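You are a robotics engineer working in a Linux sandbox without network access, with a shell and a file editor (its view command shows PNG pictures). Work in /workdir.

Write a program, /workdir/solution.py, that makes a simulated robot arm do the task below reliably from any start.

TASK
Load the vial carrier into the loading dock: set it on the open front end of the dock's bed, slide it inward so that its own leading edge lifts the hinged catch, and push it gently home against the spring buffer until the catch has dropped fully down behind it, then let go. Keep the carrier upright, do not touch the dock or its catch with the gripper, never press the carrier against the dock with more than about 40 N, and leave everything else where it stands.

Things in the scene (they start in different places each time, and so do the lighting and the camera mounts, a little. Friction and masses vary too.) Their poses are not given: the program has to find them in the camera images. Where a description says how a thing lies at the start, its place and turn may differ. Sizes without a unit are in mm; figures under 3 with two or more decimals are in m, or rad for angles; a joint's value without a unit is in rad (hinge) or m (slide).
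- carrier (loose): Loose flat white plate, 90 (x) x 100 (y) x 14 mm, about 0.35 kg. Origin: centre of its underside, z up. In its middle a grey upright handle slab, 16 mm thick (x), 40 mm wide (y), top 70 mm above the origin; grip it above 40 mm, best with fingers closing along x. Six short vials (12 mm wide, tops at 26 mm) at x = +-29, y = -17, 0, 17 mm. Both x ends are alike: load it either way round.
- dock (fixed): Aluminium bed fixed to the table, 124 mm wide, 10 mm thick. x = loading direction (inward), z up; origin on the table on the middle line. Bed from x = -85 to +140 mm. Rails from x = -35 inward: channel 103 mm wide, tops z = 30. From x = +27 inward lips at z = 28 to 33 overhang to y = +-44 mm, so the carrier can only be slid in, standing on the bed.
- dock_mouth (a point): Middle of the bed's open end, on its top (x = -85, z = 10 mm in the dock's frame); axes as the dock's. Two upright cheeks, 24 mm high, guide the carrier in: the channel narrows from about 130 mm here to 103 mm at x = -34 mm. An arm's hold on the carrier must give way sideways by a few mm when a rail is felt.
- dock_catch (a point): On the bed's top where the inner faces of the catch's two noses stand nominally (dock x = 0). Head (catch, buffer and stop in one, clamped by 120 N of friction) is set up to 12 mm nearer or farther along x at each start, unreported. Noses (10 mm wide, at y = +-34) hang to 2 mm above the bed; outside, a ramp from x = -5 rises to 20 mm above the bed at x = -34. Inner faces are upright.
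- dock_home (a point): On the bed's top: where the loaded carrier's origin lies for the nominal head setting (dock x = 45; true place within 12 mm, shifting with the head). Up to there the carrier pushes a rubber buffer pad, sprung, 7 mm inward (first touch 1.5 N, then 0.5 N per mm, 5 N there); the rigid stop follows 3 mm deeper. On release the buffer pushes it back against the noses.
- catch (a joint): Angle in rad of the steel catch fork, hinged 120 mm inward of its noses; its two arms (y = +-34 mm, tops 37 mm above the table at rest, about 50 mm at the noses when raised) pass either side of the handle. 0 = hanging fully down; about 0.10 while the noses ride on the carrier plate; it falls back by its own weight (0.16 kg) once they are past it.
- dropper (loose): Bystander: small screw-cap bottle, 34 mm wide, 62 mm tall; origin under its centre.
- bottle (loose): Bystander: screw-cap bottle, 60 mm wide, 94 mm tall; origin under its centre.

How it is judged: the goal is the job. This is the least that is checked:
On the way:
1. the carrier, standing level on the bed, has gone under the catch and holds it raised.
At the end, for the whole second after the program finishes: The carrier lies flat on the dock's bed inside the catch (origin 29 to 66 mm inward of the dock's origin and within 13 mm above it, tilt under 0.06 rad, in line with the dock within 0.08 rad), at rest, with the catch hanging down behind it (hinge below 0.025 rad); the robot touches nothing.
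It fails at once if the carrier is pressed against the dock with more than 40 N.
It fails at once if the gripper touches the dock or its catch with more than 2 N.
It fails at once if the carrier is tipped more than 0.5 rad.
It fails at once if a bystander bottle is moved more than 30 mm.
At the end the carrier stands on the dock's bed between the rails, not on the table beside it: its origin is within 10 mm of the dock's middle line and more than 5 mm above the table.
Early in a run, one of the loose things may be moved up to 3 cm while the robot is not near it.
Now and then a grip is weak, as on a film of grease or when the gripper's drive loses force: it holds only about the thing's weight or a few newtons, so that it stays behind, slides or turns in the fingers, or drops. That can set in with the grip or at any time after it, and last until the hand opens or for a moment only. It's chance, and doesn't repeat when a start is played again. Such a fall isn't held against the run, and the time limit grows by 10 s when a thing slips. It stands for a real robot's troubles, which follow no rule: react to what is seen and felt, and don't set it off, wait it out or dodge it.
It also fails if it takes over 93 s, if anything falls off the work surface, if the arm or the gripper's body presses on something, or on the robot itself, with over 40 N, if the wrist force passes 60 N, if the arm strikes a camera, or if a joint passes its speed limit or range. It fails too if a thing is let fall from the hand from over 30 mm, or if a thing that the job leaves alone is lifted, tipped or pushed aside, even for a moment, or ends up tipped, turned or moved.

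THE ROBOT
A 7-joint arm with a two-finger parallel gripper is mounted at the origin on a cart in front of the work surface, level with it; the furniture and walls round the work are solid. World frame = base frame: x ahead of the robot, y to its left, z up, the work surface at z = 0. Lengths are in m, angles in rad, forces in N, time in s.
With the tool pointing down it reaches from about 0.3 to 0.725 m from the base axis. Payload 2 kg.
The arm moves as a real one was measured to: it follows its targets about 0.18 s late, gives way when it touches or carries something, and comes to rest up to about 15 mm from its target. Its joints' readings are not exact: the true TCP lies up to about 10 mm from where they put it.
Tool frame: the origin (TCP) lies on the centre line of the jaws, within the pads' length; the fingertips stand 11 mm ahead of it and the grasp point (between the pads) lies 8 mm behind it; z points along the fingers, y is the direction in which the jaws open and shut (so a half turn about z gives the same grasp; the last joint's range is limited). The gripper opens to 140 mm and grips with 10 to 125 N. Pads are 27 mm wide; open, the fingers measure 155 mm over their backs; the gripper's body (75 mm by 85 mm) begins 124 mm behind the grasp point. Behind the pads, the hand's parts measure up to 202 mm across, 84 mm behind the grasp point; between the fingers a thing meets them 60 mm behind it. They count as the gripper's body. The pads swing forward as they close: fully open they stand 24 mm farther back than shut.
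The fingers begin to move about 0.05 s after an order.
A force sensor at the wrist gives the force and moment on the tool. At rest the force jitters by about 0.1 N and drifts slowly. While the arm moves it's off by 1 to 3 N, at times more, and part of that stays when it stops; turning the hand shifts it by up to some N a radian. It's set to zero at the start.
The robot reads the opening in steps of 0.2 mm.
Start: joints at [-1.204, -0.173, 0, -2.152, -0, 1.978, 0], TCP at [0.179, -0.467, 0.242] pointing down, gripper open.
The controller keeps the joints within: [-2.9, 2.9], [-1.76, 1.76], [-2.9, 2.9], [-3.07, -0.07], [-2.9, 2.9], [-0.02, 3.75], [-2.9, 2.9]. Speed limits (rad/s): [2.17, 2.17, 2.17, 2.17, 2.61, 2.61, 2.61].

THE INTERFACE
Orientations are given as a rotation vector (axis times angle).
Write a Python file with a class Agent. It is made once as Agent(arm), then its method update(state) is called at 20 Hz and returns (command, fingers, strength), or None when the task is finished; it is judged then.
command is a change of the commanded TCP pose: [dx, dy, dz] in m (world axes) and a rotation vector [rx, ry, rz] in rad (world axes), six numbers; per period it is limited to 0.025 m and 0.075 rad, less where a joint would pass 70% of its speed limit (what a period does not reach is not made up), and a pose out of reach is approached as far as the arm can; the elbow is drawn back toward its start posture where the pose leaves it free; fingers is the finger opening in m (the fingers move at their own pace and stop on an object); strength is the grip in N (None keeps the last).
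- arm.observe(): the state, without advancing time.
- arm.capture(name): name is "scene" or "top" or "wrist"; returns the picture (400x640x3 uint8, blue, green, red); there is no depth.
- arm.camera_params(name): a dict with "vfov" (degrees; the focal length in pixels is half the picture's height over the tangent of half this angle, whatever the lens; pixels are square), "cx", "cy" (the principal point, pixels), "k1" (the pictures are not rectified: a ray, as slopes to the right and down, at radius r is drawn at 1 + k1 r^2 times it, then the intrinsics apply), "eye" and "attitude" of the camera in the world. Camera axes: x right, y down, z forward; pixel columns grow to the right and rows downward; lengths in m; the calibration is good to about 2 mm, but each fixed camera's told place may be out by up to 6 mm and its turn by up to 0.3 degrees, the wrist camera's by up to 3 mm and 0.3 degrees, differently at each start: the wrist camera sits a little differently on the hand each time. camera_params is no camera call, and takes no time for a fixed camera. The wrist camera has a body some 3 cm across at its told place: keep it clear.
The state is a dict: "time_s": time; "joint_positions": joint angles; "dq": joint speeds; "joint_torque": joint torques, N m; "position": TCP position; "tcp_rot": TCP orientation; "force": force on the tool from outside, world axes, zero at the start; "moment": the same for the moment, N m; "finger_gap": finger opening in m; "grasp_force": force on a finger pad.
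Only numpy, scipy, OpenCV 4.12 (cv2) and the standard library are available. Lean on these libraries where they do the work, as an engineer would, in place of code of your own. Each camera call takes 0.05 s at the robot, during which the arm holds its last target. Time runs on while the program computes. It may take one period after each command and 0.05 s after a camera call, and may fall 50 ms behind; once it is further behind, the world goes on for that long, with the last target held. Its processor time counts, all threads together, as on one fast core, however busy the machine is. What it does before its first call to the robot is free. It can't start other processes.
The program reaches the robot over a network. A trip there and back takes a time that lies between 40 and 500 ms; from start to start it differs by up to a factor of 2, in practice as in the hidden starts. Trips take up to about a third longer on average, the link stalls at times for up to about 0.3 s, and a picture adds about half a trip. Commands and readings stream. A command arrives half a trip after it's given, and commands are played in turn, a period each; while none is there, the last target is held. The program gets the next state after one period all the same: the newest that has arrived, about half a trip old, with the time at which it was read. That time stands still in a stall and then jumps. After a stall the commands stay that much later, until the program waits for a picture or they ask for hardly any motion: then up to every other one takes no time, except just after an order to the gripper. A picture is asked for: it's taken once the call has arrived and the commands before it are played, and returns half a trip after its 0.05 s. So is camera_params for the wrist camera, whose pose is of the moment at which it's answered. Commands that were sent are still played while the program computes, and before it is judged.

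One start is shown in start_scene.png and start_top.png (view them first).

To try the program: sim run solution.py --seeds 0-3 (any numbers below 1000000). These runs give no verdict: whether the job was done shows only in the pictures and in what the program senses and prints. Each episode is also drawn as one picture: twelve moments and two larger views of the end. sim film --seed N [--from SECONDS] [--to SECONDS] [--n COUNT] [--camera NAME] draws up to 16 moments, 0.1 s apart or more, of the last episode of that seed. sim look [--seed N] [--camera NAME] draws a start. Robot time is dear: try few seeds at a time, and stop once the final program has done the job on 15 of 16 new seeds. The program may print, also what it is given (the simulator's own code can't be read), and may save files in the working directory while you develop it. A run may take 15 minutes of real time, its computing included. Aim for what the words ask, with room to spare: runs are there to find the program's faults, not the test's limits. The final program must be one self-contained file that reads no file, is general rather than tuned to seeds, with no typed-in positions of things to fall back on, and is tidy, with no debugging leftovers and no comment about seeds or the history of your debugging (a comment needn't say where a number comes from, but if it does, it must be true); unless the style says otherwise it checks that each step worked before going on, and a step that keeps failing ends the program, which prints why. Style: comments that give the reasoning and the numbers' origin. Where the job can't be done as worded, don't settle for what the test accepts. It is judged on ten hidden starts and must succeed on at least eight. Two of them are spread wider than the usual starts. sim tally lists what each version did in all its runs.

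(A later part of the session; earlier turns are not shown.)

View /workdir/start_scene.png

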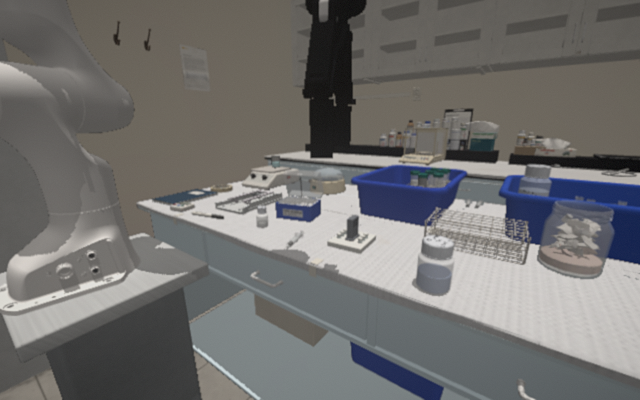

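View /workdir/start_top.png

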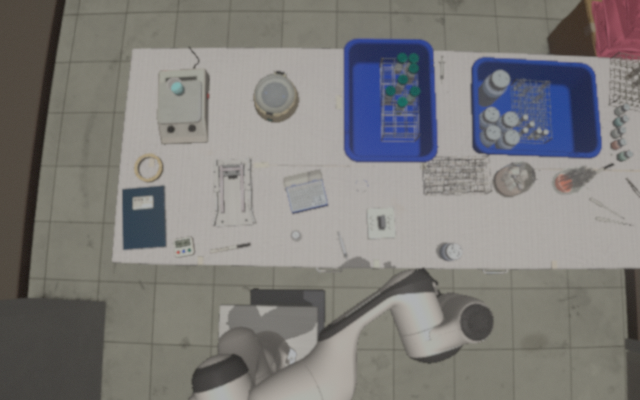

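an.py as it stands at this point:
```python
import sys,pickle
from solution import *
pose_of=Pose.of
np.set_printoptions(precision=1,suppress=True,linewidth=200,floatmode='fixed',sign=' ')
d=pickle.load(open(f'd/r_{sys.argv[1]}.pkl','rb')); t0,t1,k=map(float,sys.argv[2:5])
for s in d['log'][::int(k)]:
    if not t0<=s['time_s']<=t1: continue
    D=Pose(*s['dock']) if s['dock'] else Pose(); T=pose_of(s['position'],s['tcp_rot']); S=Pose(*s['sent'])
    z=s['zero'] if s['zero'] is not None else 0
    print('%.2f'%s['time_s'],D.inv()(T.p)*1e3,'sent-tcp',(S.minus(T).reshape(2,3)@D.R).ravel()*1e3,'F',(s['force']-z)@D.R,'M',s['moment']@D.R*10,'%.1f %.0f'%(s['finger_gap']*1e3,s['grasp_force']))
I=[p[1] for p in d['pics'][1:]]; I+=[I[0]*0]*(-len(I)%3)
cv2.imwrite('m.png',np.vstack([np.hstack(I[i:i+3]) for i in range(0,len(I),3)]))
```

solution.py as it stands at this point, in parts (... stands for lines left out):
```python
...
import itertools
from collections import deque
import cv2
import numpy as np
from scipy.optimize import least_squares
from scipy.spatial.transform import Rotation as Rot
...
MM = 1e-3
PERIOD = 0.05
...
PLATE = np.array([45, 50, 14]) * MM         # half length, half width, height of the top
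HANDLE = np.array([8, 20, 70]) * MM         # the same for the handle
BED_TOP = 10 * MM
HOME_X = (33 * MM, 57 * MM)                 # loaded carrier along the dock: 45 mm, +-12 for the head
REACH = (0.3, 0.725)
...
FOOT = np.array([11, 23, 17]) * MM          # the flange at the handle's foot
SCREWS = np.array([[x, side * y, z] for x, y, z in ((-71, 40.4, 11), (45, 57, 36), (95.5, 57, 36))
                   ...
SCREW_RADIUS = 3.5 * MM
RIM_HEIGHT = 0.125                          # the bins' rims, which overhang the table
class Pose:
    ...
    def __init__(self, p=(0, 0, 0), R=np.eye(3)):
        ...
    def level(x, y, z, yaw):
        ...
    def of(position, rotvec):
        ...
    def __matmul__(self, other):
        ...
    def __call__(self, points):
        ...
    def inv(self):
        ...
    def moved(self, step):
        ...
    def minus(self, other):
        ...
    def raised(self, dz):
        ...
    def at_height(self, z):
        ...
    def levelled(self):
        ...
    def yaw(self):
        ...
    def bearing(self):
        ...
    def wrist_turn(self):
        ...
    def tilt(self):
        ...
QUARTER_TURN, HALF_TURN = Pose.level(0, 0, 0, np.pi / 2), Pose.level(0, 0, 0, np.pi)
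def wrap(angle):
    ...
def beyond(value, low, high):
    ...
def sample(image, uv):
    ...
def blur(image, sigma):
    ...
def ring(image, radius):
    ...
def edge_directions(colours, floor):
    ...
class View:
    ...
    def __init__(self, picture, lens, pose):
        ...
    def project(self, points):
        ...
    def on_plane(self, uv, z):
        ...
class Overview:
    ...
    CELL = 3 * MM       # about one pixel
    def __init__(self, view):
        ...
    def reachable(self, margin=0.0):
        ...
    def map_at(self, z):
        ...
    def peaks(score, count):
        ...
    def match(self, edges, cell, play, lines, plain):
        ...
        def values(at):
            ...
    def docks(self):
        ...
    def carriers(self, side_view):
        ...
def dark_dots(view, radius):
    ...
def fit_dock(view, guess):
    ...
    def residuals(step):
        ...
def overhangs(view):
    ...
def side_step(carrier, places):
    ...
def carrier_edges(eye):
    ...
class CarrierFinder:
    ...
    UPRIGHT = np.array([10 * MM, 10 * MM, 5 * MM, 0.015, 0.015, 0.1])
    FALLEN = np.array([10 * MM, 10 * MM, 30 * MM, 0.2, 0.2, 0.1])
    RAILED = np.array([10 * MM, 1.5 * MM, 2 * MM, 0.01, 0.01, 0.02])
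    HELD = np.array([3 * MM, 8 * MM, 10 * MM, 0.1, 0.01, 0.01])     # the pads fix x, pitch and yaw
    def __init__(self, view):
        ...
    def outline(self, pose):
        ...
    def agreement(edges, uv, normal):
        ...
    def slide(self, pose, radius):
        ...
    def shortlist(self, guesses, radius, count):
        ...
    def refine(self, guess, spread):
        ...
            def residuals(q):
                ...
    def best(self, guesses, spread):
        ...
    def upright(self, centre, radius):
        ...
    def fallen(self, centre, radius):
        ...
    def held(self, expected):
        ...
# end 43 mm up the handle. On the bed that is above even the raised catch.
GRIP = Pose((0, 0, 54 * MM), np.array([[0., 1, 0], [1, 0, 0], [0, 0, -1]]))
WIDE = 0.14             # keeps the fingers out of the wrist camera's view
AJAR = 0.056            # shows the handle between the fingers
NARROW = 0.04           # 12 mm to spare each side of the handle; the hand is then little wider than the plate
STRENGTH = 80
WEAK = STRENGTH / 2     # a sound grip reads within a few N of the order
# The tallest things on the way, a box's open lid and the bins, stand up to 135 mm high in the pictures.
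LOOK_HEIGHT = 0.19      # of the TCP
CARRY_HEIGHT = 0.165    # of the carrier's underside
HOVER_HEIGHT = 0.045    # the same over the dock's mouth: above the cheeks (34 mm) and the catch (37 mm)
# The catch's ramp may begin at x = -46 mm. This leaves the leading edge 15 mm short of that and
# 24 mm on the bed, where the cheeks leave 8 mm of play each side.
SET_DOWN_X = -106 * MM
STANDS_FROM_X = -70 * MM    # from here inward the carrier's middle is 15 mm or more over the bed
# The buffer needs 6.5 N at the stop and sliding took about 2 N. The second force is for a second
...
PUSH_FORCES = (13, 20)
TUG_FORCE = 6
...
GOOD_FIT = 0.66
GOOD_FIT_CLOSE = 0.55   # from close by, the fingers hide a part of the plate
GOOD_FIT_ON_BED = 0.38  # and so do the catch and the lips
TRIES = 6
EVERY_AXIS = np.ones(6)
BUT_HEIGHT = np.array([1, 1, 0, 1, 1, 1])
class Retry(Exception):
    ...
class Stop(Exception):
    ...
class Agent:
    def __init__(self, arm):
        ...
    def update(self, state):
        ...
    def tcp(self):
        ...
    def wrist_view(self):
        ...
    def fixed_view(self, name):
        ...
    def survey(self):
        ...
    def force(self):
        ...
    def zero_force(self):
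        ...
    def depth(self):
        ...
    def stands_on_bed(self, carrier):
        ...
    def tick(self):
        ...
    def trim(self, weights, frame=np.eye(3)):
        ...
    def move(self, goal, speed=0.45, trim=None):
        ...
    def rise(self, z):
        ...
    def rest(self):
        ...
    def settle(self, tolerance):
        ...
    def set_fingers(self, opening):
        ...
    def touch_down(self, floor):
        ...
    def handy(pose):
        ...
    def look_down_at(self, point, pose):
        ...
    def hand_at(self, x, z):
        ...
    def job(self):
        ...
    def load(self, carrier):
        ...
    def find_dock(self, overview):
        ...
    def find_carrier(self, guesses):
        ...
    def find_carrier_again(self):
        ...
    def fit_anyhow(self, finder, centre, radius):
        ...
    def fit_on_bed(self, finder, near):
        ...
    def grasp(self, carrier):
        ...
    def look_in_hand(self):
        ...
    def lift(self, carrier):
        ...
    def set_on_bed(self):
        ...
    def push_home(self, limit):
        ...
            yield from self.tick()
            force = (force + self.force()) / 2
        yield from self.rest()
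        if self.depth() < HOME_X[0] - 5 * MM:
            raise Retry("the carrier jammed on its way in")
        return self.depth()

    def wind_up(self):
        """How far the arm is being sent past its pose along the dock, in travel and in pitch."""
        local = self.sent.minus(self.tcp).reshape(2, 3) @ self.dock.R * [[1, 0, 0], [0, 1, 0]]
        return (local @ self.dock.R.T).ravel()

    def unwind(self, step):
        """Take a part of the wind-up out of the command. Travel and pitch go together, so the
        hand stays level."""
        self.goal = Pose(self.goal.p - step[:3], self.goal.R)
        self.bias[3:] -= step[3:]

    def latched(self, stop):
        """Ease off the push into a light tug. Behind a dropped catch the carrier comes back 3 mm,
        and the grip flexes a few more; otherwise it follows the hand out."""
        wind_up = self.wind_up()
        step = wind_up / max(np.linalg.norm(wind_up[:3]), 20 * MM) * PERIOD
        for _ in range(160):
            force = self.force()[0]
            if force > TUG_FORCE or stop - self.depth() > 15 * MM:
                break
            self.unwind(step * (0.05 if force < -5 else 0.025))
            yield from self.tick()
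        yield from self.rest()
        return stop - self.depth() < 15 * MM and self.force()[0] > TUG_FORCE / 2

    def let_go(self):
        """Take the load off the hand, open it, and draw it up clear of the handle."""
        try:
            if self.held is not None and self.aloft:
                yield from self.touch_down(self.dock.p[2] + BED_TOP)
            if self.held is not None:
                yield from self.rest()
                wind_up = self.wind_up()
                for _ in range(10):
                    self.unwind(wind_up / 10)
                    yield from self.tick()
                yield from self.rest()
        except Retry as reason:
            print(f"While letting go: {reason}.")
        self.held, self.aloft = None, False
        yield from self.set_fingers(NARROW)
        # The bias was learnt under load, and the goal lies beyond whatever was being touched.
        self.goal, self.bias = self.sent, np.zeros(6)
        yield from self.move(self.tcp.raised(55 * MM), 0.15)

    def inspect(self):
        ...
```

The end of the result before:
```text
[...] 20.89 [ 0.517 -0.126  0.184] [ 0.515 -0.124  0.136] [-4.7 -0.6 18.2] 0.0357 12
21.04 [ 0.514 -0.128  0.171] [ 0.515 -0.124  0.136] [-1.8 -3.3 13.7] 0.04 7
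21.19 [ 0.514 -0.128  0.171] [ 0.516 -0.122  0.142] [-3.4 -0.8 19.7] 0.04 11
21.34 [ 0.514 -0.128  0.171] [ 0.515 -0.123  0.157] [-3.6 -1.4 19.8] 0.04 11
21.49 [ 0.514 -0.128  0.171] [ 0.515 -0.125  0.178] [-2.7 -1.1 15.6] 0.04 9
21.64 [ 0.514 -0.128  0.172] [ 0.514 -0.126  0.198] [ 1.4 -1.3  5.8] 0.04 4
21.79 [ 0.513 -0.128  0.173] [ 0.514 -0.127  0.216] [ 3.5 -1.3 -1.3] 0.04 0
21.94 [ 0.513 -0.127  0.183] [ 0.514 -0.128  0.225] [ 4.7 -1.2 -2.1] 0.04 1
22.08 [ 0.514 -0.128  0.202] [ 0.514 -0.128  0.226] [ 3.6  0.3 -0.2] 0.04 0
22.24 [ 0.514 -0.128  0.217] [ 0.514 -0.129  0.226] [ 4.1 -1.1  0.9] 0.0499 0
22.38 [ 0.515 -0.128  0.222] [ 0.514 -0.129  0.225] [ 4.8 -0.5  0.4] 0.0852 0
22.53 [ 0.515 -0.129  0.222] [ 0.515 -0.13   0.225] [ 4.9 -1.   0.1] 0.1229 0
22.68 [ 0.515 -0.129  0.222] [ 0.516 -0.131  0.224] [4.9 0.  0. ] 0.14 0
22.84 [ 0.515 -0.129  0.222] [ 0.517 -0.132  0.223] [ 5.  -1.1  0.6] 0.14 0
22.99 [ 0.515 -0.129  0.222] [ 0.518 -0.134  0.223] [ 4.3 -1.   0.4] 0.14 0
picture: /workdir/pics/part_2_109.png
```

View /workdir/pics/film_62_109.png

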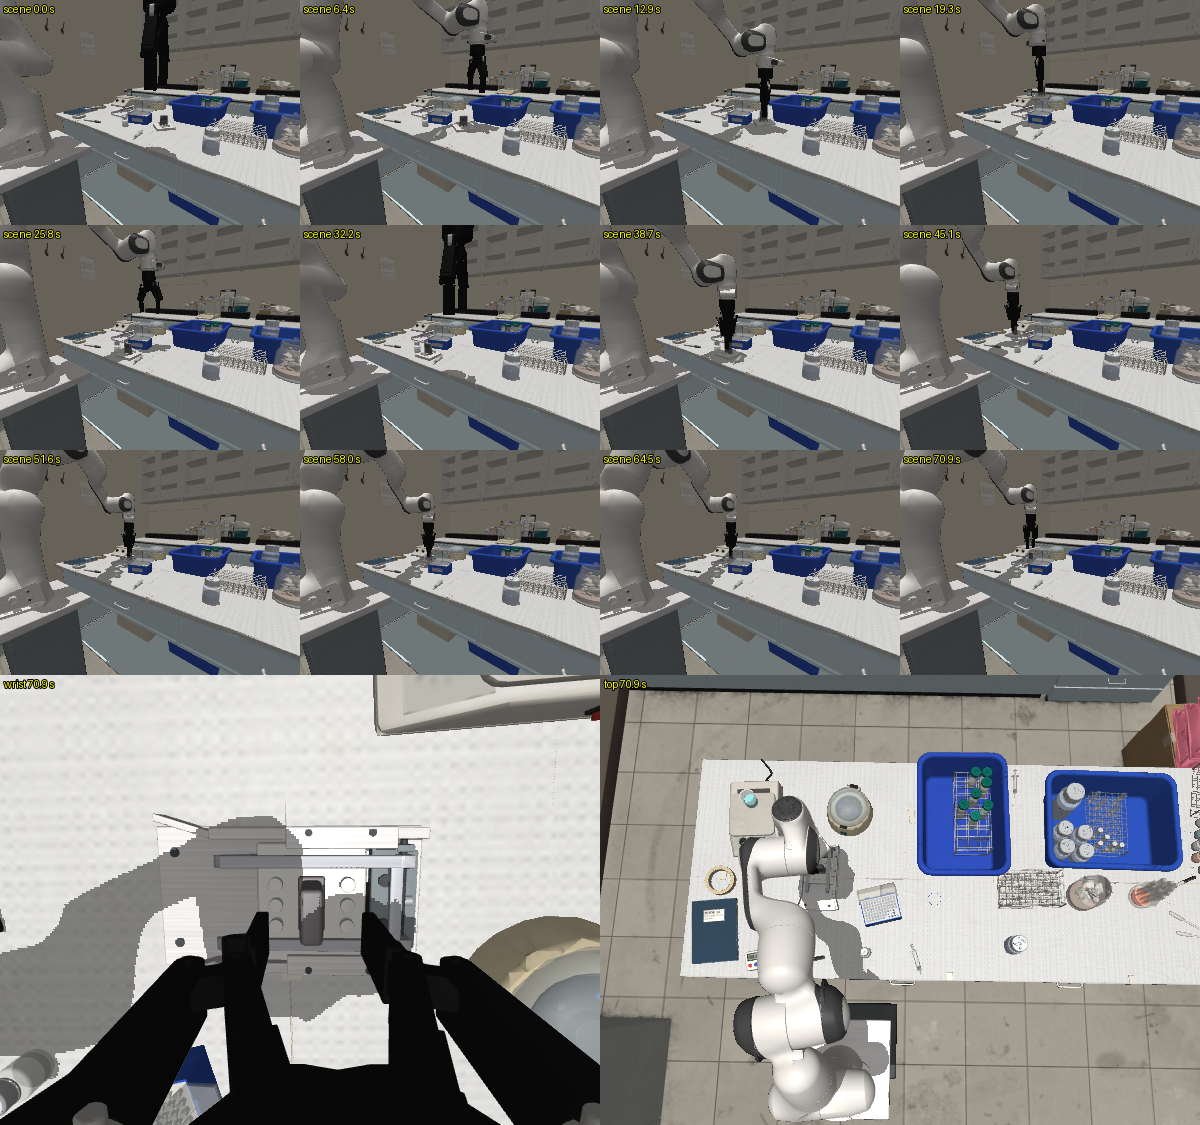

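```bash
cd /workdir; python3 - <<'E'
s=open('solution.py').read()
def rep(a,b):
    global s
    assert s.count(a)==1,a
    s=s.replace(a,b)
rep("# The tallest things on the way, a box's open lid and the bins, stand up to 135 mm high in the pictures.","# The tallest thing on the way, a box's open lid, was felt at 148 mm; the loaded arm sags 7 mm.")
rep("CARRY_HEIGHT = 0.165 ","CARRY_HEIGHT = 0.18  ")
rep('''    def wind_up(self):
        """How far the arm is being sent past its pose along the dock, in travel and in pitch."""
        local = self.sent.minus(self.tcp).reshape(2, 3) @ self.dock.R * [[1, 0, 0], [0, 1, 0]]
        return (local @ self.dock.R.T).ravel()

    def unwind(self, step):
        """Take a part of the wind-up out of the command. Travel and pitch go together, so the
        hand stays level."""
''','''    def wind_up(self, axes):
        """How far the arm is being sent past its pose, along and about the chosen axes of the dock."""
        local = self.sent.minus(self.tcp).reshape(2, 3) @ self.dock.R * np.reshape(axes, (2, 3))
        return (local @ self.dock.R.T).ravel()

    def unwind(self, step):
        """Take a part of the wind-up out of the command."""
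''')
rep('''        wind_up = self.wind_up()
        step''','''        wind_up = self.wind_up([1, 0, 0, 0, 1, 0])      # travel and pitch together keep the hand level
        step''')
rep("wind_up = self.wind_up()","wind_up = self.wind_up(EVERY_AXIS)")
rep("        # The bias was learnt under load, and the goal lies beyond whatever was being touched.\n","        # The bias was learnt under load and no longer applies.\n")
open('solution.py','w').write(s)
E
cat solution.py dbg.py > dev.py; F='settle|picture'; for s in 51 52 63 27; do sim run dev.py --seeds $s | grep -vE "$F"; done; sed -n '/^# -* the job/,$p' solution.py
```

```text
seed 51: ran (36.98 s, 1.39 s of it while the program computed)
  peaks (forces smoothed over 0.04 s; joint_speed as a share of its limit): {'wrist_N': 15.87, 'joint_speed': 0.46}
  printed:
    4.5   dock [  4.   -6.8  -6.2   0.    0.  -22.2]
    6.8   upright [ 546.4 -339.7   -8.4] yaw 2.813 tilt 0.002 q 0.85 
    9.1   best [ 546.6 -338.    -7. ] yaw 2.810 tilt 0.006 q 0.79 
    12.4   held [ 1.  -1.   1.   9.5  1.2 -1.1] q 0.69
    17.0   held [ 0.2 -0.1  1.9 10.4  0.2 -0.8] q 0.67
    17.0   dock [-0.1  3.2  3.1  0.   0.   4.4]
    21.8 touch_down  [-104.1    0.5    6.     1.2   -5.2   -0.2] F [-0.6 -0.1  3.4]
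    29.8 push_home  [53.5 -1.2  8.5 -2.9 16.1 -3.2] F [-14.    0.4  10. ]
    32.4 latched True [48.4 -0.8  7.8  1.2 20.3 -3.9] F [7.8 1.1 2.7]
    35.4   dock [-1.7 -0.4 -0.8  0.   0.  -2.9]
    35.4   best [633.1 119.6   5.9] yaw 3.057 tilt 0.004 q 0.61 [51.8  0.   9.8]
    The carrier is loaded and latched.
    tag 12155 lag 0.30
1 run
seed 52: ran (42.33 s, 1.61 s of it while the program computed)
  peaks (forces smoothed over 0.04 s; joint_speed as a share of its limit): {'wrist_N': 15.87, 'joint_speed': 0.26}
  printed:
    6.5   dock [10.9  5.9 -3.5  0.   0.  -0.6]
    11.3   upright [ 514.3 -448.6   -2.6] yaw 0.726 tilt 0.004 q 0.89 
    13.4   best [ 515.7 -447.1   -2.9] yaw -2.413 tilt 0.012 q 0.82 
    16.7   held [ 0.8 -0.4  0.3 22.2 -0.   0.3] q 0.71
    23.3   held [-0.1  0.4  0.5 26.7  1.7  0.3] q 0.70
    23.3   dock [-1.4  2.5  2.   0.   0.   4.9]
    27.2 touch_down  [-107.    -1.     8.     0.8   -2.1   -0.2] F [-0.7  0.3  3.5]
    35.0 push_home  [48.2 -0.4 10.1 -5.3 14.  -0.5] F [-14.1   1.    9.9]
    37.6 latched True [42.9 -0.1  9.4  3.4  9.3 -0.5] F [7.9 0.  3. ]
    40.6   dock [-0.9 -0.3 -2.4  0.   0.  -4.3]
    40.6   best [577.4 201.6   6.5] yaw -0.206 tilt 0.010 q 0.62 [45.9 -0.7 10.4]
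    The carrier is loaded and latched.
    tag 87663 lag 0.30
1 run
seed 63: ran (39.92 s, 1.76 s of it while the program computed)
  peaks (forces smoothed over 0.04 s; joint_speed as a share of its limit): {'wrist_N': 16.17, 'joint_speed': 0.56}
  printed:
    4.7   dock [23.5  3.4 -4.5  0.   0.  -4.5]
    8.4   upright [ 354.  -334.3   -5.4] yaw 1.710 tilt 0.018 q 0.79 
    10.8   best [ 356.5 -332.2   -4.7] yaw -1.424 tilt 0.005 q 0.77 
    15.2   held [ 2.   0.5  1.1 -9.2 -0.9  0.8] q 0.67
    20.7   held [ 0.2  0.2  1.1 -8.2 -1.1  0.6] q 0.66
    20.7   dock [-1.1  2.5  3.5  0.   0.   3.8]
    25.5 touch_down  [-104.5    0.4    6.6   -0.6   -2.7   -0.7] F [-0.8  0.1  3.4]
    32.8 push_home  [39.8  0.   8.9 -4.1 14.8 -0.9] F [-14.3   1.5  10. ]
    35.3 latched True [34.8 -0.   8.3  3.3 16.5 -1.4] F [7.8 1.  2.7]
    38.3   dock [-1.  -0.3 -1.   0.   0.  -3.3]
    38.3   best [572.  258.9   7.9] yaw -3.072 tilt 0.003 q 0.68 [37.6  0.2  9.8]
    The carrier is loaded and latched.
    tag 91033 lag 0.30
1 run
seed 27: ran (37.47 s, 1.59 s of it while the program computed)
  peaks (forces smoothed over 0.04 s; joint_speed as a share of its limit): {'wrist_N': 16.72, 'joint_speed': 0.48}
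  printed:
    3.9   dock [ -1.   -0.1  -4.8   0.    0.  -34.7]
    7.2   upright [ 554.9 -308.3   -5.4] yaw 1.381 tilt 0.008 q 0.86 
    9.5   best [ 556.3 -305.6   -4.2] yaw -1.748 tilt 0.004 q 0.77 
    12.6   held [-1.7 -0.1  0.3  6.   2.1  1. ] q 0.64
    17.9   held [ -0.1  -0.7   0.4 -10.8   0.5  -0.2] q 0.64
    17.9   dock [0.1 2.5 3.7 0.  0.  4. ]
    22.1 touch_down  [-105.3    0.1    6.8   -0.1    0.4   -0.2] F [-1.2 -0.   4.3]
    30.5 push_home  [57.7  1.5  9.1 -6.  14.7  1.5] F [-14.8   0.9  11.2]
    33.1 latched True [52.6  1.5  8.4 -4.3 23.   0.7] F [7.3 1.  2.9]
    35.9   dock [-1.2 -0.2 -1.6  0.   0.  -2.6]
    35.9   best [590.1  78.    6.9] yaw 3.102 tilt 0.003 q 0.68 [55.3  0.7  9.6]
    The carrier is loaded and latched.
    tag 67107 lag 0.27
1 run
# ------------------------------------------------------------------------------------- the job
# The hand in the carrier's frame: fingers close along x, and their tips, 11 mm ahead of the TCP,
# end 43 mm up the handle. On the bed that is above even the raised catch.
GRIP = Pose((0, 0, 54 * MM), np.array([[0., 1, 0], [1, 0, 0], [0, 0, -1]]))
WIDE = 0.14             # keeps the fingers out of the wrist camera's view
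AJAR = 0.056            # shows the handle between the fingers
NARROW = 0.04           # 12 mm to spare each side of the handle; the hand is then little wider than the plate
STRENGTH = 80
WEAK = STRENGTH / 2     # a sound grip reads within a few N of the order
# The tallest thing on the way, a box's open lid, was felt at 148 mm; the loaded arm sags 7 mm.
LOOK_HEIGHT = 0.19      # of the TCP
CARRY_HEIGHT = 0.18     # of the carrier's underside
HOVER_HEIGHT = 0.045    # the same over the dock's mouth: above the cheeks (34 mm) and the catch (37 mm)
# The catch's ramp may begin at x = -46 mm. This leaves the leading edge 15 mm short of that and
# 24 mm on the bed, where the cheeks leave 8 mm of play each side.
SET_DOWN_X = -106 * MM
STANDS_FROM_X = -70 * MM    # from here inward the carrier's middle is 15 mm or more over the bed
# The buffer needs 6.5 N at the stop and sliding took about 2 N. The second force is for a second
# attempt. The arm's lag adds 2 to 3 N, which leaves them far below the 40 N allowed.
PUSH_FORCES = (13, 20)
TUG_FORCE = 6
# Fit qualities. In full view the carrier scored 0.75 or more, look-alikes up to 0.58.
GOOD_FIT = 0.66
GOOD_FIT_CLOSE = 0.55   # from close by, the fingers hide a part of the plate
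GOOD_FIT_ON_BED = 0.38  # and so do the catch and the lips
TRIES = 6

EVERY_AXIS = np.ones(6)
BUT_HEIGHT = np.array([1, 1, 0, 1, 1, 1])


class Retry(Exception):
    """This try has failed, but another may work."""


class Stop(Exception):
    """There is no sense in going on."""


class Agent:
    def __init__(self, arm):
        self.arm = arm
        self.state = arm.observe()
        self.recent = deque(maxlen=4)
        # The arm is soft and sticks short of its target, so it is sent the goal plus a learnt bias.
        self.goal = self.sent = self.tcp
        self.bias = np.zeros(6)
        self.fingers = WIDE
        self.held = None            # the carrier in the tool's frame, while it is gripped
        self.aloft = False          # it has been lifted and not yet set down
        self.poor_grip = False      # the grip was weak or has slipped, and should be renewed
        self.last_seen = None       # where the carrier was last known to be
        self.zero = np.zeros(3)     # force reading without contact
        # Set by the job's first steps.
        self.lens = self.mount = self.lag = self.dock = self.way_round = self.view_from_above = None
        self.steps = self.job()

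    def update(self, state):
        self.state = state
        if not self.recent or state["time_s"] > self.recent[-1][0]:
            self.recent.append((state["time_s"], self.tcp))
        try:
            next(self.steps)
        except StopIteration:
            return None
        except Stop as reason:
            print(f"Stopped: {reason}.")
            return None
        step = self.goal.moved(self.bias).minus(self.sent)
        step /= max(1, np.linalg.norm(step[:3]) / 0.024, np.linalg.norm(step[3:]) / 0.07)   # period's limits
        self.sent = self.sent.moved(step)
        return step, self.fingers, STRENGTH

    # --------------------------------------------------------------------------------- sensing
    @property
    def tcp(self):
        return Pose.of(self.state["position"], self.state["tcp_rot"])

    def wrist_view(self):
        picture = self.arm.capture("wrist")
        self.state = self.arm.observe()
        return View(picture, self.lens, self.tcp @ self.mount)

    def fixed_view(self, name):
        lens = self.arm.camera_params(name)
        return View(self.arm.capture(name), lens, Pose.of(lens["eye"], lens["attitude"]))

    def survey(self):
        """The map from the top camera and the carrier's likely poses. The arm must be parked."""
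        overview = Overview(self.fixed_view("top"))
        return overview, overview.carriers(self.fixed_view("scene"))

    def force(self):
        """The contact force on the tool, in the dock's axes."""
        return (self.state["force"] - self.zero) @ self.dock.R

    def zero_force(self):
        """The sensor's offset shifts by several N as the hand moves, so it is taken afresh."""
        readings = []
        for _ in range(4):
            yield from self.tick()
            readings.append(self.state["force"])
        self.zero = np.mean(readings, axis=0)

    def depth(self):
        """How far along the dock the held carrier is."""
        return self.dock.inv()(self.tcp(self.held.p))[0]

    def stands_on_bed(self, carrier):
        x, y, z = self.dock.inv()(carrier.p)
        return (-80 * MM < x < HOME_X[1] + 9 * MM and abs(y) < 10 * MM and abs(z - BED_TOP) < 7 * MM
                and carrier.tilt < 0.06 and abs(np.sin(carrier.yaw - self.dock.yaw)) < 0.15)

    # ---------------------------------------------------------------------------------- moving
    def tick(self):
        """One control period, with a watch on the grip."""
        yield
        if self.held is not None:
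            if self.state["finger_gap"] < HANDLE[0]:        # half the handle's thickness
                self.held = None
                raise Retry("the carrier slipped out of the fingers")
            self.last_seen = self.tcp @ self.held
            if self.state["grasp_force"] < WEAK:
                self.poor_grip = True

    def trim(self, weights, frame=np.eye(3)):
        """Integrate the pose error, weighted per axis of a frame, into the bias. The gain is a third
        of the inverse lag: at nearly twice that, the sticking joints were seen to hunt in free air."""
        error = self.goal.minus(self.tcp).reshape(2, 3) @ frame * np.reshape(weights, (2, 3))
        limit = np.repeat([25 * MM, 0.13], 3)
        self.bias = np.clip(self.bias + PERIOD / (3 * self.lag) * (error @ frame.T).ravel(), -limit, limit)

    def move(self, goal, speed=0.45, trim=None):
        """A smooth straight move. Its peaks (0.9 rad/s, 1.2 m/s^2) keep the joints well below the
        70 % of their speed limits at which commands would be cut short."""
        start = self.goal
        # The hand turns the way that keeps the last joint within its range, not the shortest way.
        turn = goal.bearing + goal.wrist_turn - start.bearing - start.wrist_turn
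        span = goal.minus(start.moved(np.r_[0, 0, 0, 0, 0, turn]))
        distance, angle = np.linalg.norm(span[:3]), np.hypot(turn, np.linalg.norm(span[3:]))
        seconds = max(1.5 * distance / speed, 1.5 * angle / 0.9, np.sqrt(6 * distance / 1.2))
        n = int(seconds / PERIOD) + 1
        for t in np.arange(1, n + 1) / n:
            share = t * t * (3 - 2 * t)
            self.goal = start.moved(np.r_[0, 0, 0, 0, 0, turn * share]).moved(span * share)
            self.goal.p[:2] *= max(1, REACH[0] / np.linalg.norm(self.goal.p[:2]))   # round the base
            if trim is not None:
                self.trim(trim)
            yield from self.tick()

    def rise(self, z):
        if self.goal.p[2] < z - 5 * MM:
            yield from self.move(self.goal.at_height(z))

    def rest(self):
        """Wait until the last command has taken effect and the hand stands all but still."""
        start = self.state["time_s"]
        for _ in range(60):
            yield from self.tick()
            (then, before), (now, after) = self.recent[0], self.recent[-1]
            if now - start > self.lag and (abs(after.minus(before)) < (now - then) * np.repeat([8 * MM, 0.03], 3)).all():
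                return

    def settle(self, tolerance):
        """Trim until the hand is on its goal. Three times the tolerance still does, after 2 s."""
        yield from self.rest()
        limit = np.repeat([tolerance, 0.012], 3)
        for _ in range(40):
            if (abs(self.goal.minus(self.tcp)) < limit).all():
                return
            self.trim(EVERY_AXIS)
            yield from self.tick()
        if (abs(self.goal.minus(self.tcp)) > 3 * limit).any():
            raise Retry("the hand does not reach its goal")

    def set_fingers(self, opening):
        """Go to an opening and wait until the fingers have it or have stopped on the handle. They
        close at 80 mm/s: at their own pace they were felt to knock the carrier with 20 N."""
        gaps = deque(maxlen=4)
        for _ in range(60):
            self.fingers = max(opening, self.fingers - 0.08 * PERIOD)
            yield from self.tick()
            gaps.append(self.state["finger_gap"])
            arrived = gaps[-1] < 3 * HANDLE[0] if opening == 0 else abs(gaps[-1] - opening) < 3 * MM
            if self.fingers == opening and arrived and len(gaps) == gaps.maxlen and np.ptp(gaps) < 0.5 * MM:
                return

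    def touch_down(self, floor):
        """Lower the held carrier to where `floor` is expected; returns whether it was felt to stand."""
        yield from self.zero_force()
        while True:
            to_go = self.tcp(self.held.p)[2] - floor
            # Near the floor the carrier's weight (3.4 N) going off the hand is proof enough.
            felt = self.force()[2] > (3 if to_go < 4 * MM else 6)
            if felt or to_go < -12 * MM or self.tcp.p[2] - self.sent.p[2] > 35 * MM:
                self.aloft = False
                return felt
            self.goal = self.goal.raised(-PERIOD * np.clip(1.5 * (to_go - 3 * MM), 0.012, 0.035))
            self.trim(BUT_HEIGHT)
            yield from self.tick()

    @staticmethod
    def handy(pose):
        """A carrier pose or its twin, half a turn round: whichever needs less of the last joint's
        range. The 0.5 rad breaks the tie for things that point straight away from the base."""
        return min((pose, pose @ HALF_TURN), key=lambda twin: abs((twin @ GRIP).wrist_turn + 0.5))

    def look_down_at(self, point, pose):
        """A wrist picture from straight above a point, with the hand turned as for gripping `pose`."""
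        hand = self.handy(pose.levelled()) @ GRIP
        yield from self.rise(LOOK_HEIGHT)
        self.fingers = WIDE
        yield from self.move(Pose(point - hand.R @ self.mount.p, hand.R).at_height(LOOK_HEIGHT))
        yield from self.rest()
        if np.linalg.norm(self.goal.minus(self.tcp)[3:]) > 0.2:
            raise Stop("the arm does not follow its commands")
        self.view_from_above = self.wrist_view()
        return self.view_from_above

    def hand_at(self, x, z):
        """The hand's pose that puts the held carrier on the dock's middle line."""
        return self.dock @ Pose((x, 0, z)) @ self.way_round @ self.held.inv()

    # ----------------------------------------------------------------------------------- steps
    def job(self):
        home, before = self.tcp, self.state["time_s"]
        self.lens = self.arm.camera_params("wrist")
        self.state = self.arm.observe()
        self.mount = self.tcp.inv() @ Pose.of(self.lens["eye"], self.lens["attitude"])
        # That call took one network trip; the arm follows 0.18 s late, and a period goes by.
        self.lag = min(self.state["time_s"] - before, 0.6) + 0.18 + PERIOD

        overview, guesses = self.survey()
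        yield from self.find_dock(overview)     # first, since the carrier may yet be moved
        for _ in range(TRIES):
            try:
                carrier = None if self.last_seen is None else (yield from self.find_carrier_again())
                if carrier is None:
                    if self.last_seen is not None:      # get out of the top camera's way
                        yield from self.move(home)
                        yield from self.rest()
                        _, guesses = self.survey()
                    carrier = yield from self.find_carrier(guesses)
                yield from self.load(carrier)
                print("The carrier is loaded and latched.")
                return
            except Retry as reason:
                print(f"At {self.state['time_s']:.1f} s: {reason}.")
                yield from self.let_go()
        raise Stop(f"the carrier is not loaded after {TRIES} tries")

    def load(self, carrier):
        carrier = yield from self.grasp(carrier)
        if self.stands_on_bed(carrier):
            self.way_round = Pose() if np.cos(carrier.yaw - self.dock.yaw) > 0 else HALF_TURN
        else:
            self.way_round = self.dock.inv() @ self.handy(self.dock)
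            yield from self.lift(carrier)
            yield from self.set_on_bed()
        for force in PUSH_FORCES:
            stop = yield from self.push_home(force)
            if (yield from self.latched(stop)):
                break
        else:
            raise Retry("the catch does not hold the carrier")
        yield from self.let_go()
        yield from self.inspect()

    def find_dock(self, overview):
        for guess in overview.docks()[:2]:
            # A shadow's edge may spoil some screws, so there is a second look from 40 mm aside.
            for aside in (0, 40 * MM):
                view = yield from self.look_down_at(guess(SCREWS.mean(axis=0) - (aside, aside, 0)), guess)
                self.dock = fit_dock(view, guess)
                if self.dock is not None:
                    return
        raise Stop("the dock was not found")

    def find_carrier(self, guesses):
        for guess in guesses[:5]:
            view = yield from self.look_down_at(guess.p, guess)
            # 30 mm that it may have been moved, and the rest for the errors of both cameras.
            carrier, quality = self.fit_anyhow(CarrierFinder(view), guess.p, 55 * MM)
            if quality > GOOD_FIT:
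                return carrier
        raise Stop("the carrier was not found")

    def find_carrier_again(self):
        """The carrier near where it was left or lost, or None."""
        near = self.last_seen
        finder = CarrierFinder((yield from self.look_down_at(near.p, near)))
        if self.stands_on_bed(near):
            carrier, quality = self.fit_on_bed(finder, near)
            if quality > GOOD_FIT_ON_BED:
                return carrier
        # Lost at full speed, it flies on some 80 mm. Look-alikes are unlikely just there.
        carrier, quality = self.fit_anyhow(finder, near.p, 90 * MM)
        return carrier if quality > GOOD_FIT_CLOSE else None

    def fit_anyhow(self, finder, centre, radius):
        """Fit the carrier standing on the table or, once it has been handled, lying as it fell."""
        fit = finder.upright(centre * (1, 1, 0), radius)
        if self.last_seen is not None and fit[1] < 0.78:
            fit = max(fit, finder.fallen(centre, radius), key=lambda f: f[1])
        return fit

    def fit_on_bed(self, finder, near):
        """The carrier between the rails. Their edges and the catch's could lead the fit astray,
        so it is sought on the dock's middle line only, as this very picture shows it."""
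        self.dock = fit_dock(finder.view, self.dock) or self.dock
        near = self.dock.inv() @ near
        twin = Pose() if np.cos(near.yaw) > 0 else HALF_TURN
        guesses = [self.dock @ Pose((near.p[0] + dx * MM, 0, BED_TOP)) @ twin for dx in range(-20, 21, 2)]
        return finder.best(finder.shortlist(guesses, 0, 2), finder.RAILED)

    def grasp(self, carrier):
        """Grip the handle; returns the carrier's pose as it was gripped."""
        if carrier.tilt > 0.5:
            raise Stop("the carrier has fallen over")
        self.last_seen = carrier
        leaning = carrier.tilt > 0.06       # below that, a tilt is the fit's noise
        carrier = self.handy(carrier if leaning else carrier.levelled())
        self.fingers = AJAR
        hover = carrier @ GRIP.raised(42 * MM)      # fingertips 15 mm above the handle
        yield from self.move(hover.at_height(max(LOOK_HEIGHT, hover.p[2])))
        yield from self.move(hover)
        yield from self.rest()

        # A second, closer look: it is more exact, and the carrier may have been moved meanwhile.
        finder = CarrierFinder(self.wrist_view())
        if self.stands_on_bed(carrier):
            (seen, quality), enough = self.fit_on_bed(finder, carrier), GOOD_FIT_ON_BED
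        else:
            guesses = [carrier] + finder.shortlist([carrier], 35 * MM, 1)
            spread = finder.FALLEN if leaning else finder.UPRIGHT
            (seen, quality), enough = finder.best(guesses, spread), GOOD_FIT_CLOSE
        if quality < enough:
            raise Retry("the carrier is not where it was seen")
        if np.linalg.norm(seen.p[:2] - carrier.p[:2]) > 6 * MM:
            yield from self.move(seen @ GRIP.raised(42 * MM))
            yield from self.rest()
        carrier = self.last_seen = seen if leaning else seen.levelled()
        self.fingers = NARROW
        yield from self.move(carrier @ GRIP, 0.08, trim=BUT_HEIGHT)
        yield from self.settle(2.5 * MM)

        # Closing centres the handle between the pads and squares it to them; the rest stays.
        _, y, z, roll, _, _ = (GRIP @ self.tcp.inv() @ carrier).minus(Pose())
        yield from self.zero_force()
        self.zero += (0, 0, -3.4)       # as if it carried the 0.35 kg, like the zero taken in the air
        yield from self.set_fingers(0)
        if abs(self.state["finger_gap"] - 2 * HANDLE[0]) > 6 * MM:      # the pads give about 3 mm
            raise Retry("the fingers did not close on the handle")
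        if self.state["grasp_force"] < WEAK:
            raise Retry("the grip is weak")
        self.held, self.poor_grip = GRIP.inv() @ Pose.of((0, y, z), (roll, 0, 0)), False
        return carrier

    def look_in_hand(self):
        """Update the carrier's pose in the hand and note a slip; returns the picture."""
        view = self.wrist_view()
        expected = self.tcp @ self.held
        seen, quality = CarrierFinder(view).held(expected)
        x, y, z, roll, _, yaw = (expected.inv() @ seen).minus(Pose())
        if quality < 0.35:      # with the fingers in the way, true fits scored 0.55 to 0.7
            self.poor_grip = True
        elif not -3.5 * MM < z < 7 * MM or abs(y) > 3 * MM or abs(roll) > 0.05:     # beyond the fit's noise
            self.held, self.poor_grip = self.tcp.inv() @ seen, True
        else:                   # height and tilt are known better from the grasp
            self.held = self.held @ Pose.level(x, y, 0, yaw)
        return view

    def lift(self, carrier):
        """Lift to the height for carrying. If the grip fails on the way, put the carrier back."""
        # A little at first, to see that it comes along while a fall would still be harmless.
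        way = [self.goal.raised(22 * MM)]
        self.aloft = True
        yield from self.move(way[0], 0.1)
        yield from self.rest()
        self.look_in_hand()
        if np.linalg.norm(self.dock.inv()(carrier.p) - (SET_DOWN_X, 0, BED_TOP)) < 35 * MM:
            onward = [way[0].at_height(self.hand_at(SET_DOWN_X, HOVER_HEIGHT).p[2])]    # nothing to cross
        else:
            aside = side_step(carrier, overhangs(self.view_from_above))
            stepped = Pose(way[0].p + aside, way[0].R)
            onward = [stepped.raised(30 * MM)] if aside.any() else []   # out from under a rim
            onward.append(stepped.at_height(CARRY_HEIGHT + GRIP.p[2]))
        for pose in onward:
            if not self.poor_grip:
                way.append(pose)
                yield from self.move(pose)
        if self.poor_grip:
            for pose in way[-2::-1]:
                yield from self.move(pose, 0.25)
            yield from self.rest()
            yield from self.touch_down(carrier.p[2])    # a hand sliding down the handle may feel nothing
            raise Retry("the grip did not hold")

    def set_on_bed(self):
        hover = self.hand_at(SET_DOWN_X, HOVER_HEIGHT)
        yield from self.move(hover.at_height(self.goal.p[2]))
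        yield from self.move(hover, 0.3)
        yield from self.rest()
        view = self.look_in_hand()
        self.dock = fit_dock(view, self.dock) or self.dock      # the first look is good to about 3 mm
        yield from self.move(self.hand_at(SET_DOWN_X, HOVER_HEIGHT - 3 * MM))
        yield from self.settle(3.5 * MM)
        if not (yield from self.touch_down(self.dock.p[2] + BED_TOP)):
            raise Retry("the bed was not felt under the carrier")

    def push_home(self, limit):
        """Slide inward until the push reaches `limit`; returns the depth at which it stopped."""
        floor = self.tcp.p[2]
        force = self.force()
        while -force[0] < limit:
            depth = self.depth()
            if self.poor_grip and depth > STANDS_FROM_X:
                raise Retry("the grip is not to be trusted")
            # Under the second force the soft arm stays some 70 mm behind its goal.
            if depth > HOME_X[1] + 15 * MM or self.goal.minus(self.tcp)[:3] @ self.dock.R[:, 0] > 0.09:
                raise Retry("no stop was felt")
            # Go slowly where the buffer may be met, and give way to a rail. Rest the carrier on the
            # bed with its weight or a little more; in case the sensor has drifted, the hand is
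            # sent neither above the height of contact nor more than 10 mm below it.
            pressed = floor - self.sent.p[2]
            upward = np.clip(MM * beyond(force[2], 4, 7), min(pressed - 10 * MM, 0), max(pressed, 0))
            velocity = [0.04 if depth < 5 * MM else 0.016, 2 * MM * beyond(force[1], -2.5, 2.5), upward]
            self.goal = Pose(self.goal.p + self.dock.R @ velocity * PERIOD, self.goal.R)
            # The push would tip the soft wrist forward, so its pitch is trimmed the most.
            # Sideways the rails take over once the leading edge (x + 45 mm) is between them.
            self.trim([0, depth < -80 * MM, 0, 1, 2.2, 1], self.dock.R)
            yield from self.tick()
            force = (force + self.force()) / 2
        yield from self.rest()
        if self.depth() < HOME_X[0] - 5 * MM:
            raise Retry("the carrier jammed on its way in")
        return self.depth()

    def wind_up(self, axes):
        """How far the arm is being sent past its pose, along and about the chosen axes of the dock."""
        local = self.sent.minus(self.tcp).reshape(2, 3) @ self.dock.R * np.reshape(axes, (2, 3))
        return (local @ self.dock.R.T).ravel()

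    def unwind(self, step):
        """Take a part of the wind-up out of the command."""
        self.goal = Pose(self.goal.p - step[:3], self.goal.R)
        self.bias[3:] -= step[3:]

    def latched(self, stop):
        """Ease off the push into a light tug. Behind a dropped catch the carrier comes back 3 mm,
        and the grip flexes a few more; otherwise it follows the hand out."""
        wind_up = self.wind_up([1, 0, 0, 0, 1, 0])      # travel and pitch together keep the hand level
        step = wind_up / max(np.linalg.norm(wind_up[:3]), 20 * MM) * PERIOD
        for _ in range(160):
            force = self.force()[0]
            if force > TUG_FORCE or stop - self.depth() > 15 * MM:
                break
            self.unwind(step * (0.05 if force < -5 else 0.025))
            yield from self.tick()
        yield from self.rest()
        return stop - self.depth() < 15 * MM and self.force()[0] > TUG_FORCE / 2

    def let_go(self):
        """Take the load off the hand, open it, and draw it up clear of the handle."""
        try:
            if self.held is not None and self.aloft:
                yield from self.touch_down(self.dock.p[2] + BED_TOP)
            if self.held is not None:
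                yield from self.rest()
                wind_up = self.wind_up(EVERY_AXIS)
                for _ in range(10):
                    self.unwind(wind_up / 10)
                    yield from self.tick()
                yield from self.rest()
        except Retry as reason:
            print(f"While letting go: {reason}.")
        self.held, self.aloft = None, False
        yield from self.set_fingers(NARROW)
        # The bias was learnt under load and no longer applies.
        self.goal, self.bias = self.sent, np.zeros(6)
        yield from self.move(self.tcp.raised(55 * MM), 0.15)

    def inspect(self):
        """A last look: the carrier lies flat in the dock, at the depth of home."""
        self.fingers = AJAR
        yield from self.rest()
        carrier, quality = self.fit_on_bed(CarrierFinder(self.wrist_view()), self.last_seen)
        if quality < GOOD_FIT_ON_BED or not self.stands_on_bed(carrier):
            raise Retry("the carrier is not seen in the dock")
        if self.dock.inv()(carrier.p)[0] < HOME_X[0] - 4 * MM:
            raise Retry("the carrier stands short of home")
```

```bash
cd /workdir; python3 an.py 76774 63 63.5 5 | cut -c1-120; python3 - <<'E'
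s=open('solution.py').read()
def rep(a,b):
    global s
    assert s.count(a)==1,a
    s=s.replace(a,b)
rep("GOOD_FIT_ON_BED = 0.38","GOOD_FIT_ON_BED = 0.44")
rep("lag adds 2 to 3 N","lag adds 1 to 3 N")
rep("true fits scored 0.55 to 0.7","true fits scored 0.55 or more")
rep("keep the joints well below the","keep the joints below the")
rep('''            if now - start > self.lag and (abs(after.minus(before)) < (now - then) * np.repeat([8 * MM, 0.03], 3)).all():
''','''            still = (abs(after.minus(before)) < (now - then) * np.repeat([8 * MM, 0.03], 3)).all()
            if still and now - start > self.lag:
''')
rep("Under the second force the soft arm stays some 70 mm behind its goal.","The soft arm stays about 3 mm per N behind its goal, so 90 mm is more than either force needs.")
open('solution.py','w').write(s)
E
awk 'length>120' solution.py; python3 -m pyflakes solution.py 2>&1 | head; sim run solution.py --seeds 2000-2007
```

```text
63.02 [ 47.6   0.1  69.1] sent-tcp [  74.2   -0.8   -1.4   20.7 -137.7    5.9] F [-19.9   0.5  11.8] M [  2.3  70.7   3.
63.27 [ 47.8   0.1  69.2] sent-tcp [  74.9   -0.8   -1.5   20.7 -137.4    5.8] F [-22.3   0.2  12.8] M [  2.0  77.8   3.
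seed 2000: ran (35.79 s, 1.57 s of it while the program computed)
  peaks (forces smoothed over 0.04 s; joint_speed as a share of its limit): {'wrist_N': 16.25, 'joint_speed': 0.42}
  printed:
    The carrier is loaded and latched.
seed 2001: ran (36.4 s, 1.38 s of it while the program computed)
  peaks (forces smoothed over 0.04 s; joint_speed as a share of its limit): {'wrist_N': 15.97, 'joint_speed': 0.43}
  printed:
    The carrier is loaded and latched.
seed 2002: ran (40.68 s, 1.57 s of it while the program computed)
  peaks (forces smoothed over 0.04 s; joint_speed as a share of its limit): {'wrist_N': 15.16, 'joint_speed': 0.26}
  printed:
    The carrier is loaded and latched.
seed 2003: ran (48.26 s, 2.01 s of it while the program computed)
  peaks (forces smoothed over 0.04 s; joint_speed as a share of its limit): {'wrist_N': 16.2, 'joint_speed': 0.47}
  printed:
    At 14.8 s: the grip did not hold.
    The carrier is loaded and latched.
seed 2004: ran (36.33 s, 1.23 s of it while the program computed)
  peaks (forces smoothed over 0.04 s; joint_speed as a share of its limit): {'wrist_N': 15.21, 'joint_speed': 0.51}
  printed:
    The carrier is loaded and latched.
seed 2005: ran (35.78 s, 1.11 s of it while the program computed)
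  peaks (forces smoothed over 0.04 s; joint_speed as a share of its limit): {'wrist_N': 16.09, 'joint_speed': 0.37}
  printed:
    The carrier is loaded and latched.
seed 2006: ran (37.37 s, 1.49 s of it while the program computed)
  peaks (forces smoothed over 0.04 s; joint_speed as a share of its limit): {'wrist_N': 15.9, 'joint_speed': 0.52}
  printed:
    The carrier is loaded and latched.
seed 2007: ran (36.23 s, 1.71 s of it while the program computed)
  peaks (forces smoothed over 0.04 s; joint_speed as a share of its limit): {'wrist_N': 16.97, 'joint_speed': 0.44}
  printed:
    The carrier is loaded and latched.
seed 2000 drawn, picture: /workdir/pics/film_74_2000.png
seed 2001 drawn, picture: /workdir/pics/film_74_2001.png
seed 2002 drawn, picture: /workdir/pics/film_74_2002.png
seed 2003 drawn, picture: /workdir/pics/film_74_2003.png
seed 2004 drawn, picture: /workdir/pics/film_74_2004.png
seed 2005 drawn, picture: /workdir/pics/film_74_2005.png
seed 2006 drawn, picture: /workdir/pics/film_74_2006.png
seed 2007 drawn, picture: /workdir/pics/film_74_2007.png
8 run
```

```bash
cd /workdir; sim run solution.py --seeds 2008-2015 | grep -v picture; python3 -c "
import cv2,numpy as np,glob
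I=[cv2.imread(glob.glob(f'pics/film_*_{s}.png')[0])[770:1010,100:500] for s in range(2000,2016)]
cv2.imwrite('m.png',np.vstack([np.hstack(I[i:i+4]) for i in range(0,16,4)]))"; sim tally | tail -30
```

View /workdir/m.png

```text
seed 2008: ran (38.69 s, 1.27 s of it while the program computed)
  peaks (forces smoothed over 0.04 s; joint_speed as a share of its limit): {'wrist_N': 16.64, 'joint_speed': 0.47}
  printed:
    The carrier is loaded and latched.
seed 2009: ran (35.71 s, 1.41 s of it while the program computed)
  peaks (forces smoothed over 0.04 s; joint_speed as a share of its limit): {'wrist_N': 15.38, 'joint_speed': 0.42}
  printed:
    The carrier is loaded and latched.
seed 2010: ran (36.7 s, 1.22 s of it while the program computed)
  peaks (forces smoothed over 0.04 s; joint_speed as a share of its limit): {'wrist_N': 16.35, 'joint_speed': 0.52}
  printed:
    The carrier is loaded and latched.
seed 2011: ran (35.46 s, 1.13 s of it while the program computed)
  peaks (forces smoothed over 0.04 s; joint_speed as a share of its limit): {'wrist_N': 16.25, 'joint_speed': 0.49}
  printed:
    The carrier is loaded and latched.
seed 2012: ran (34.75 s, 1.09 s of it while the program computed)
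  peaks (forces smoothed over 0.04 s; joint_speed as a share of its limit): {'wrist_N': 16.16, 'joint_speed': 0.46}
  printed:
    The carrier is loaded and latched.
seed 2013: ran (38.36 s, 1.43 s of it while the program computed)
  peaks (forces smoothed over 0.04 s; joint_speed as a share of its limit): {'wrist_N': 16.33, 'joint_speed': 0.35}
  printed:
    The carrier is loaded and latched.
seed 2014: ran (35.89 s, 1.36 s of it while the program computed)
  peaks (forces smoothed over 0.04 s; joint_speed as a share of its limit): {'wrist_N': 15.37, 'joint_speed': 0.42}
  printed:
    The carrier is loaded and latched.
seed 2015: ran (36.19 s, 1.69 s of it while the program computed)
  peaks (forces smoothed over 0.04 s; joint_speed as a share of its limit): {'wrist_N': 16.0, 'joint_speed': 0.37}
  printed:
    The carrier is loaded and latched.
8 run
version 1, probe0.py: 1 runs, on seeds 0; peak wrist force 0 N, highest fall 0 mm, largest shift of a thing to be left alone 0 mm
version 2, probe1.py: 2 runs, on seeds 0-1; peak wrist force 2 N, highest fall 0 mm, largest shift of a thing to be left alone 0 mm
version 3, dev.py: 2 runs, on seeds 0-1; peak wrist force 19 N, highest fall 0 mm, largest shift of a thing to be left alone 0 mm
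version 4, dev.py: 4 runs, on seeds 2-5; peak wrist force 17 N, highest fall 0 mm, largest shift of a thing to be left alone 0 mm
version 5, dev.py: 6 runs, on seeds 6-11; peak wrist force 46 N, highest fall 0 mm, largest shift of a thing to be left alone 0 mm
version 6, probe2.py: 28 runs, on seeds 4-9,15,20-25,34-38,42-46,62-63,66,70-71; peak wrist force 0 N, highest fall 0 mm, largest shift of a thing to be left alone 0 mm
version 7, dev.py: 8 runs, on seeds 6,9,20-25; peak wrist force 29 N, highest fall 0 mm, largest shift of a thing to be left alone 0 mm
version 8, dev.py: 9 runs, on seeds 9,100-107; peak wrist force 18 N, highest fall 0 mm, largest shift of a thing to be left alone 0 mm
version 9, inja.py: 1 runs, on seeds 108; peak wrist force 16 N, highest fall 0 mm, largest shift of a thing to be left alone 0 mm
version 10, injb.py: 1 runs, on seeds 109; peak wrist force 38 N, highest fall 34 mm, largest shift of a thing to be left alone 44 mm
version 11, dev.py: 4 runs, on seeds 27,51-52,63; peak wrist force 17 N, highest fall 0 mm, largest shift of a thing to be left alone 0 mm
version 12, solution.py as it stands: 16 runs, on seeds 2000-2015; peak wrist force 17 N, highest fall 0 mm, largest shift of a thing to be left alone 0 mm
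```

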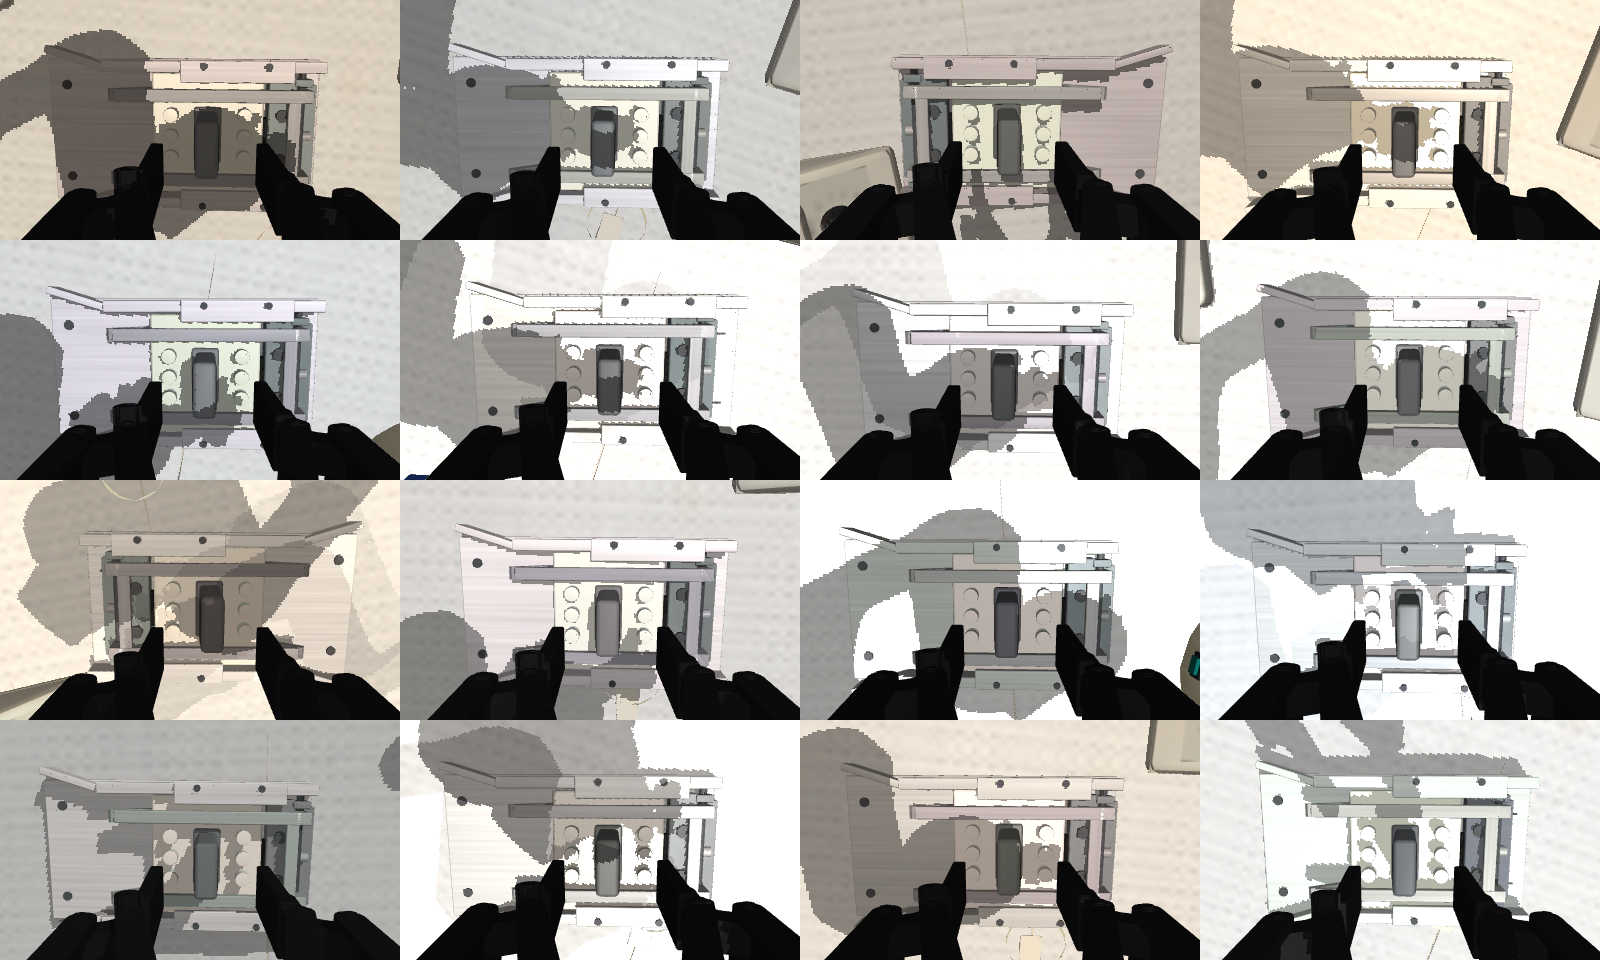

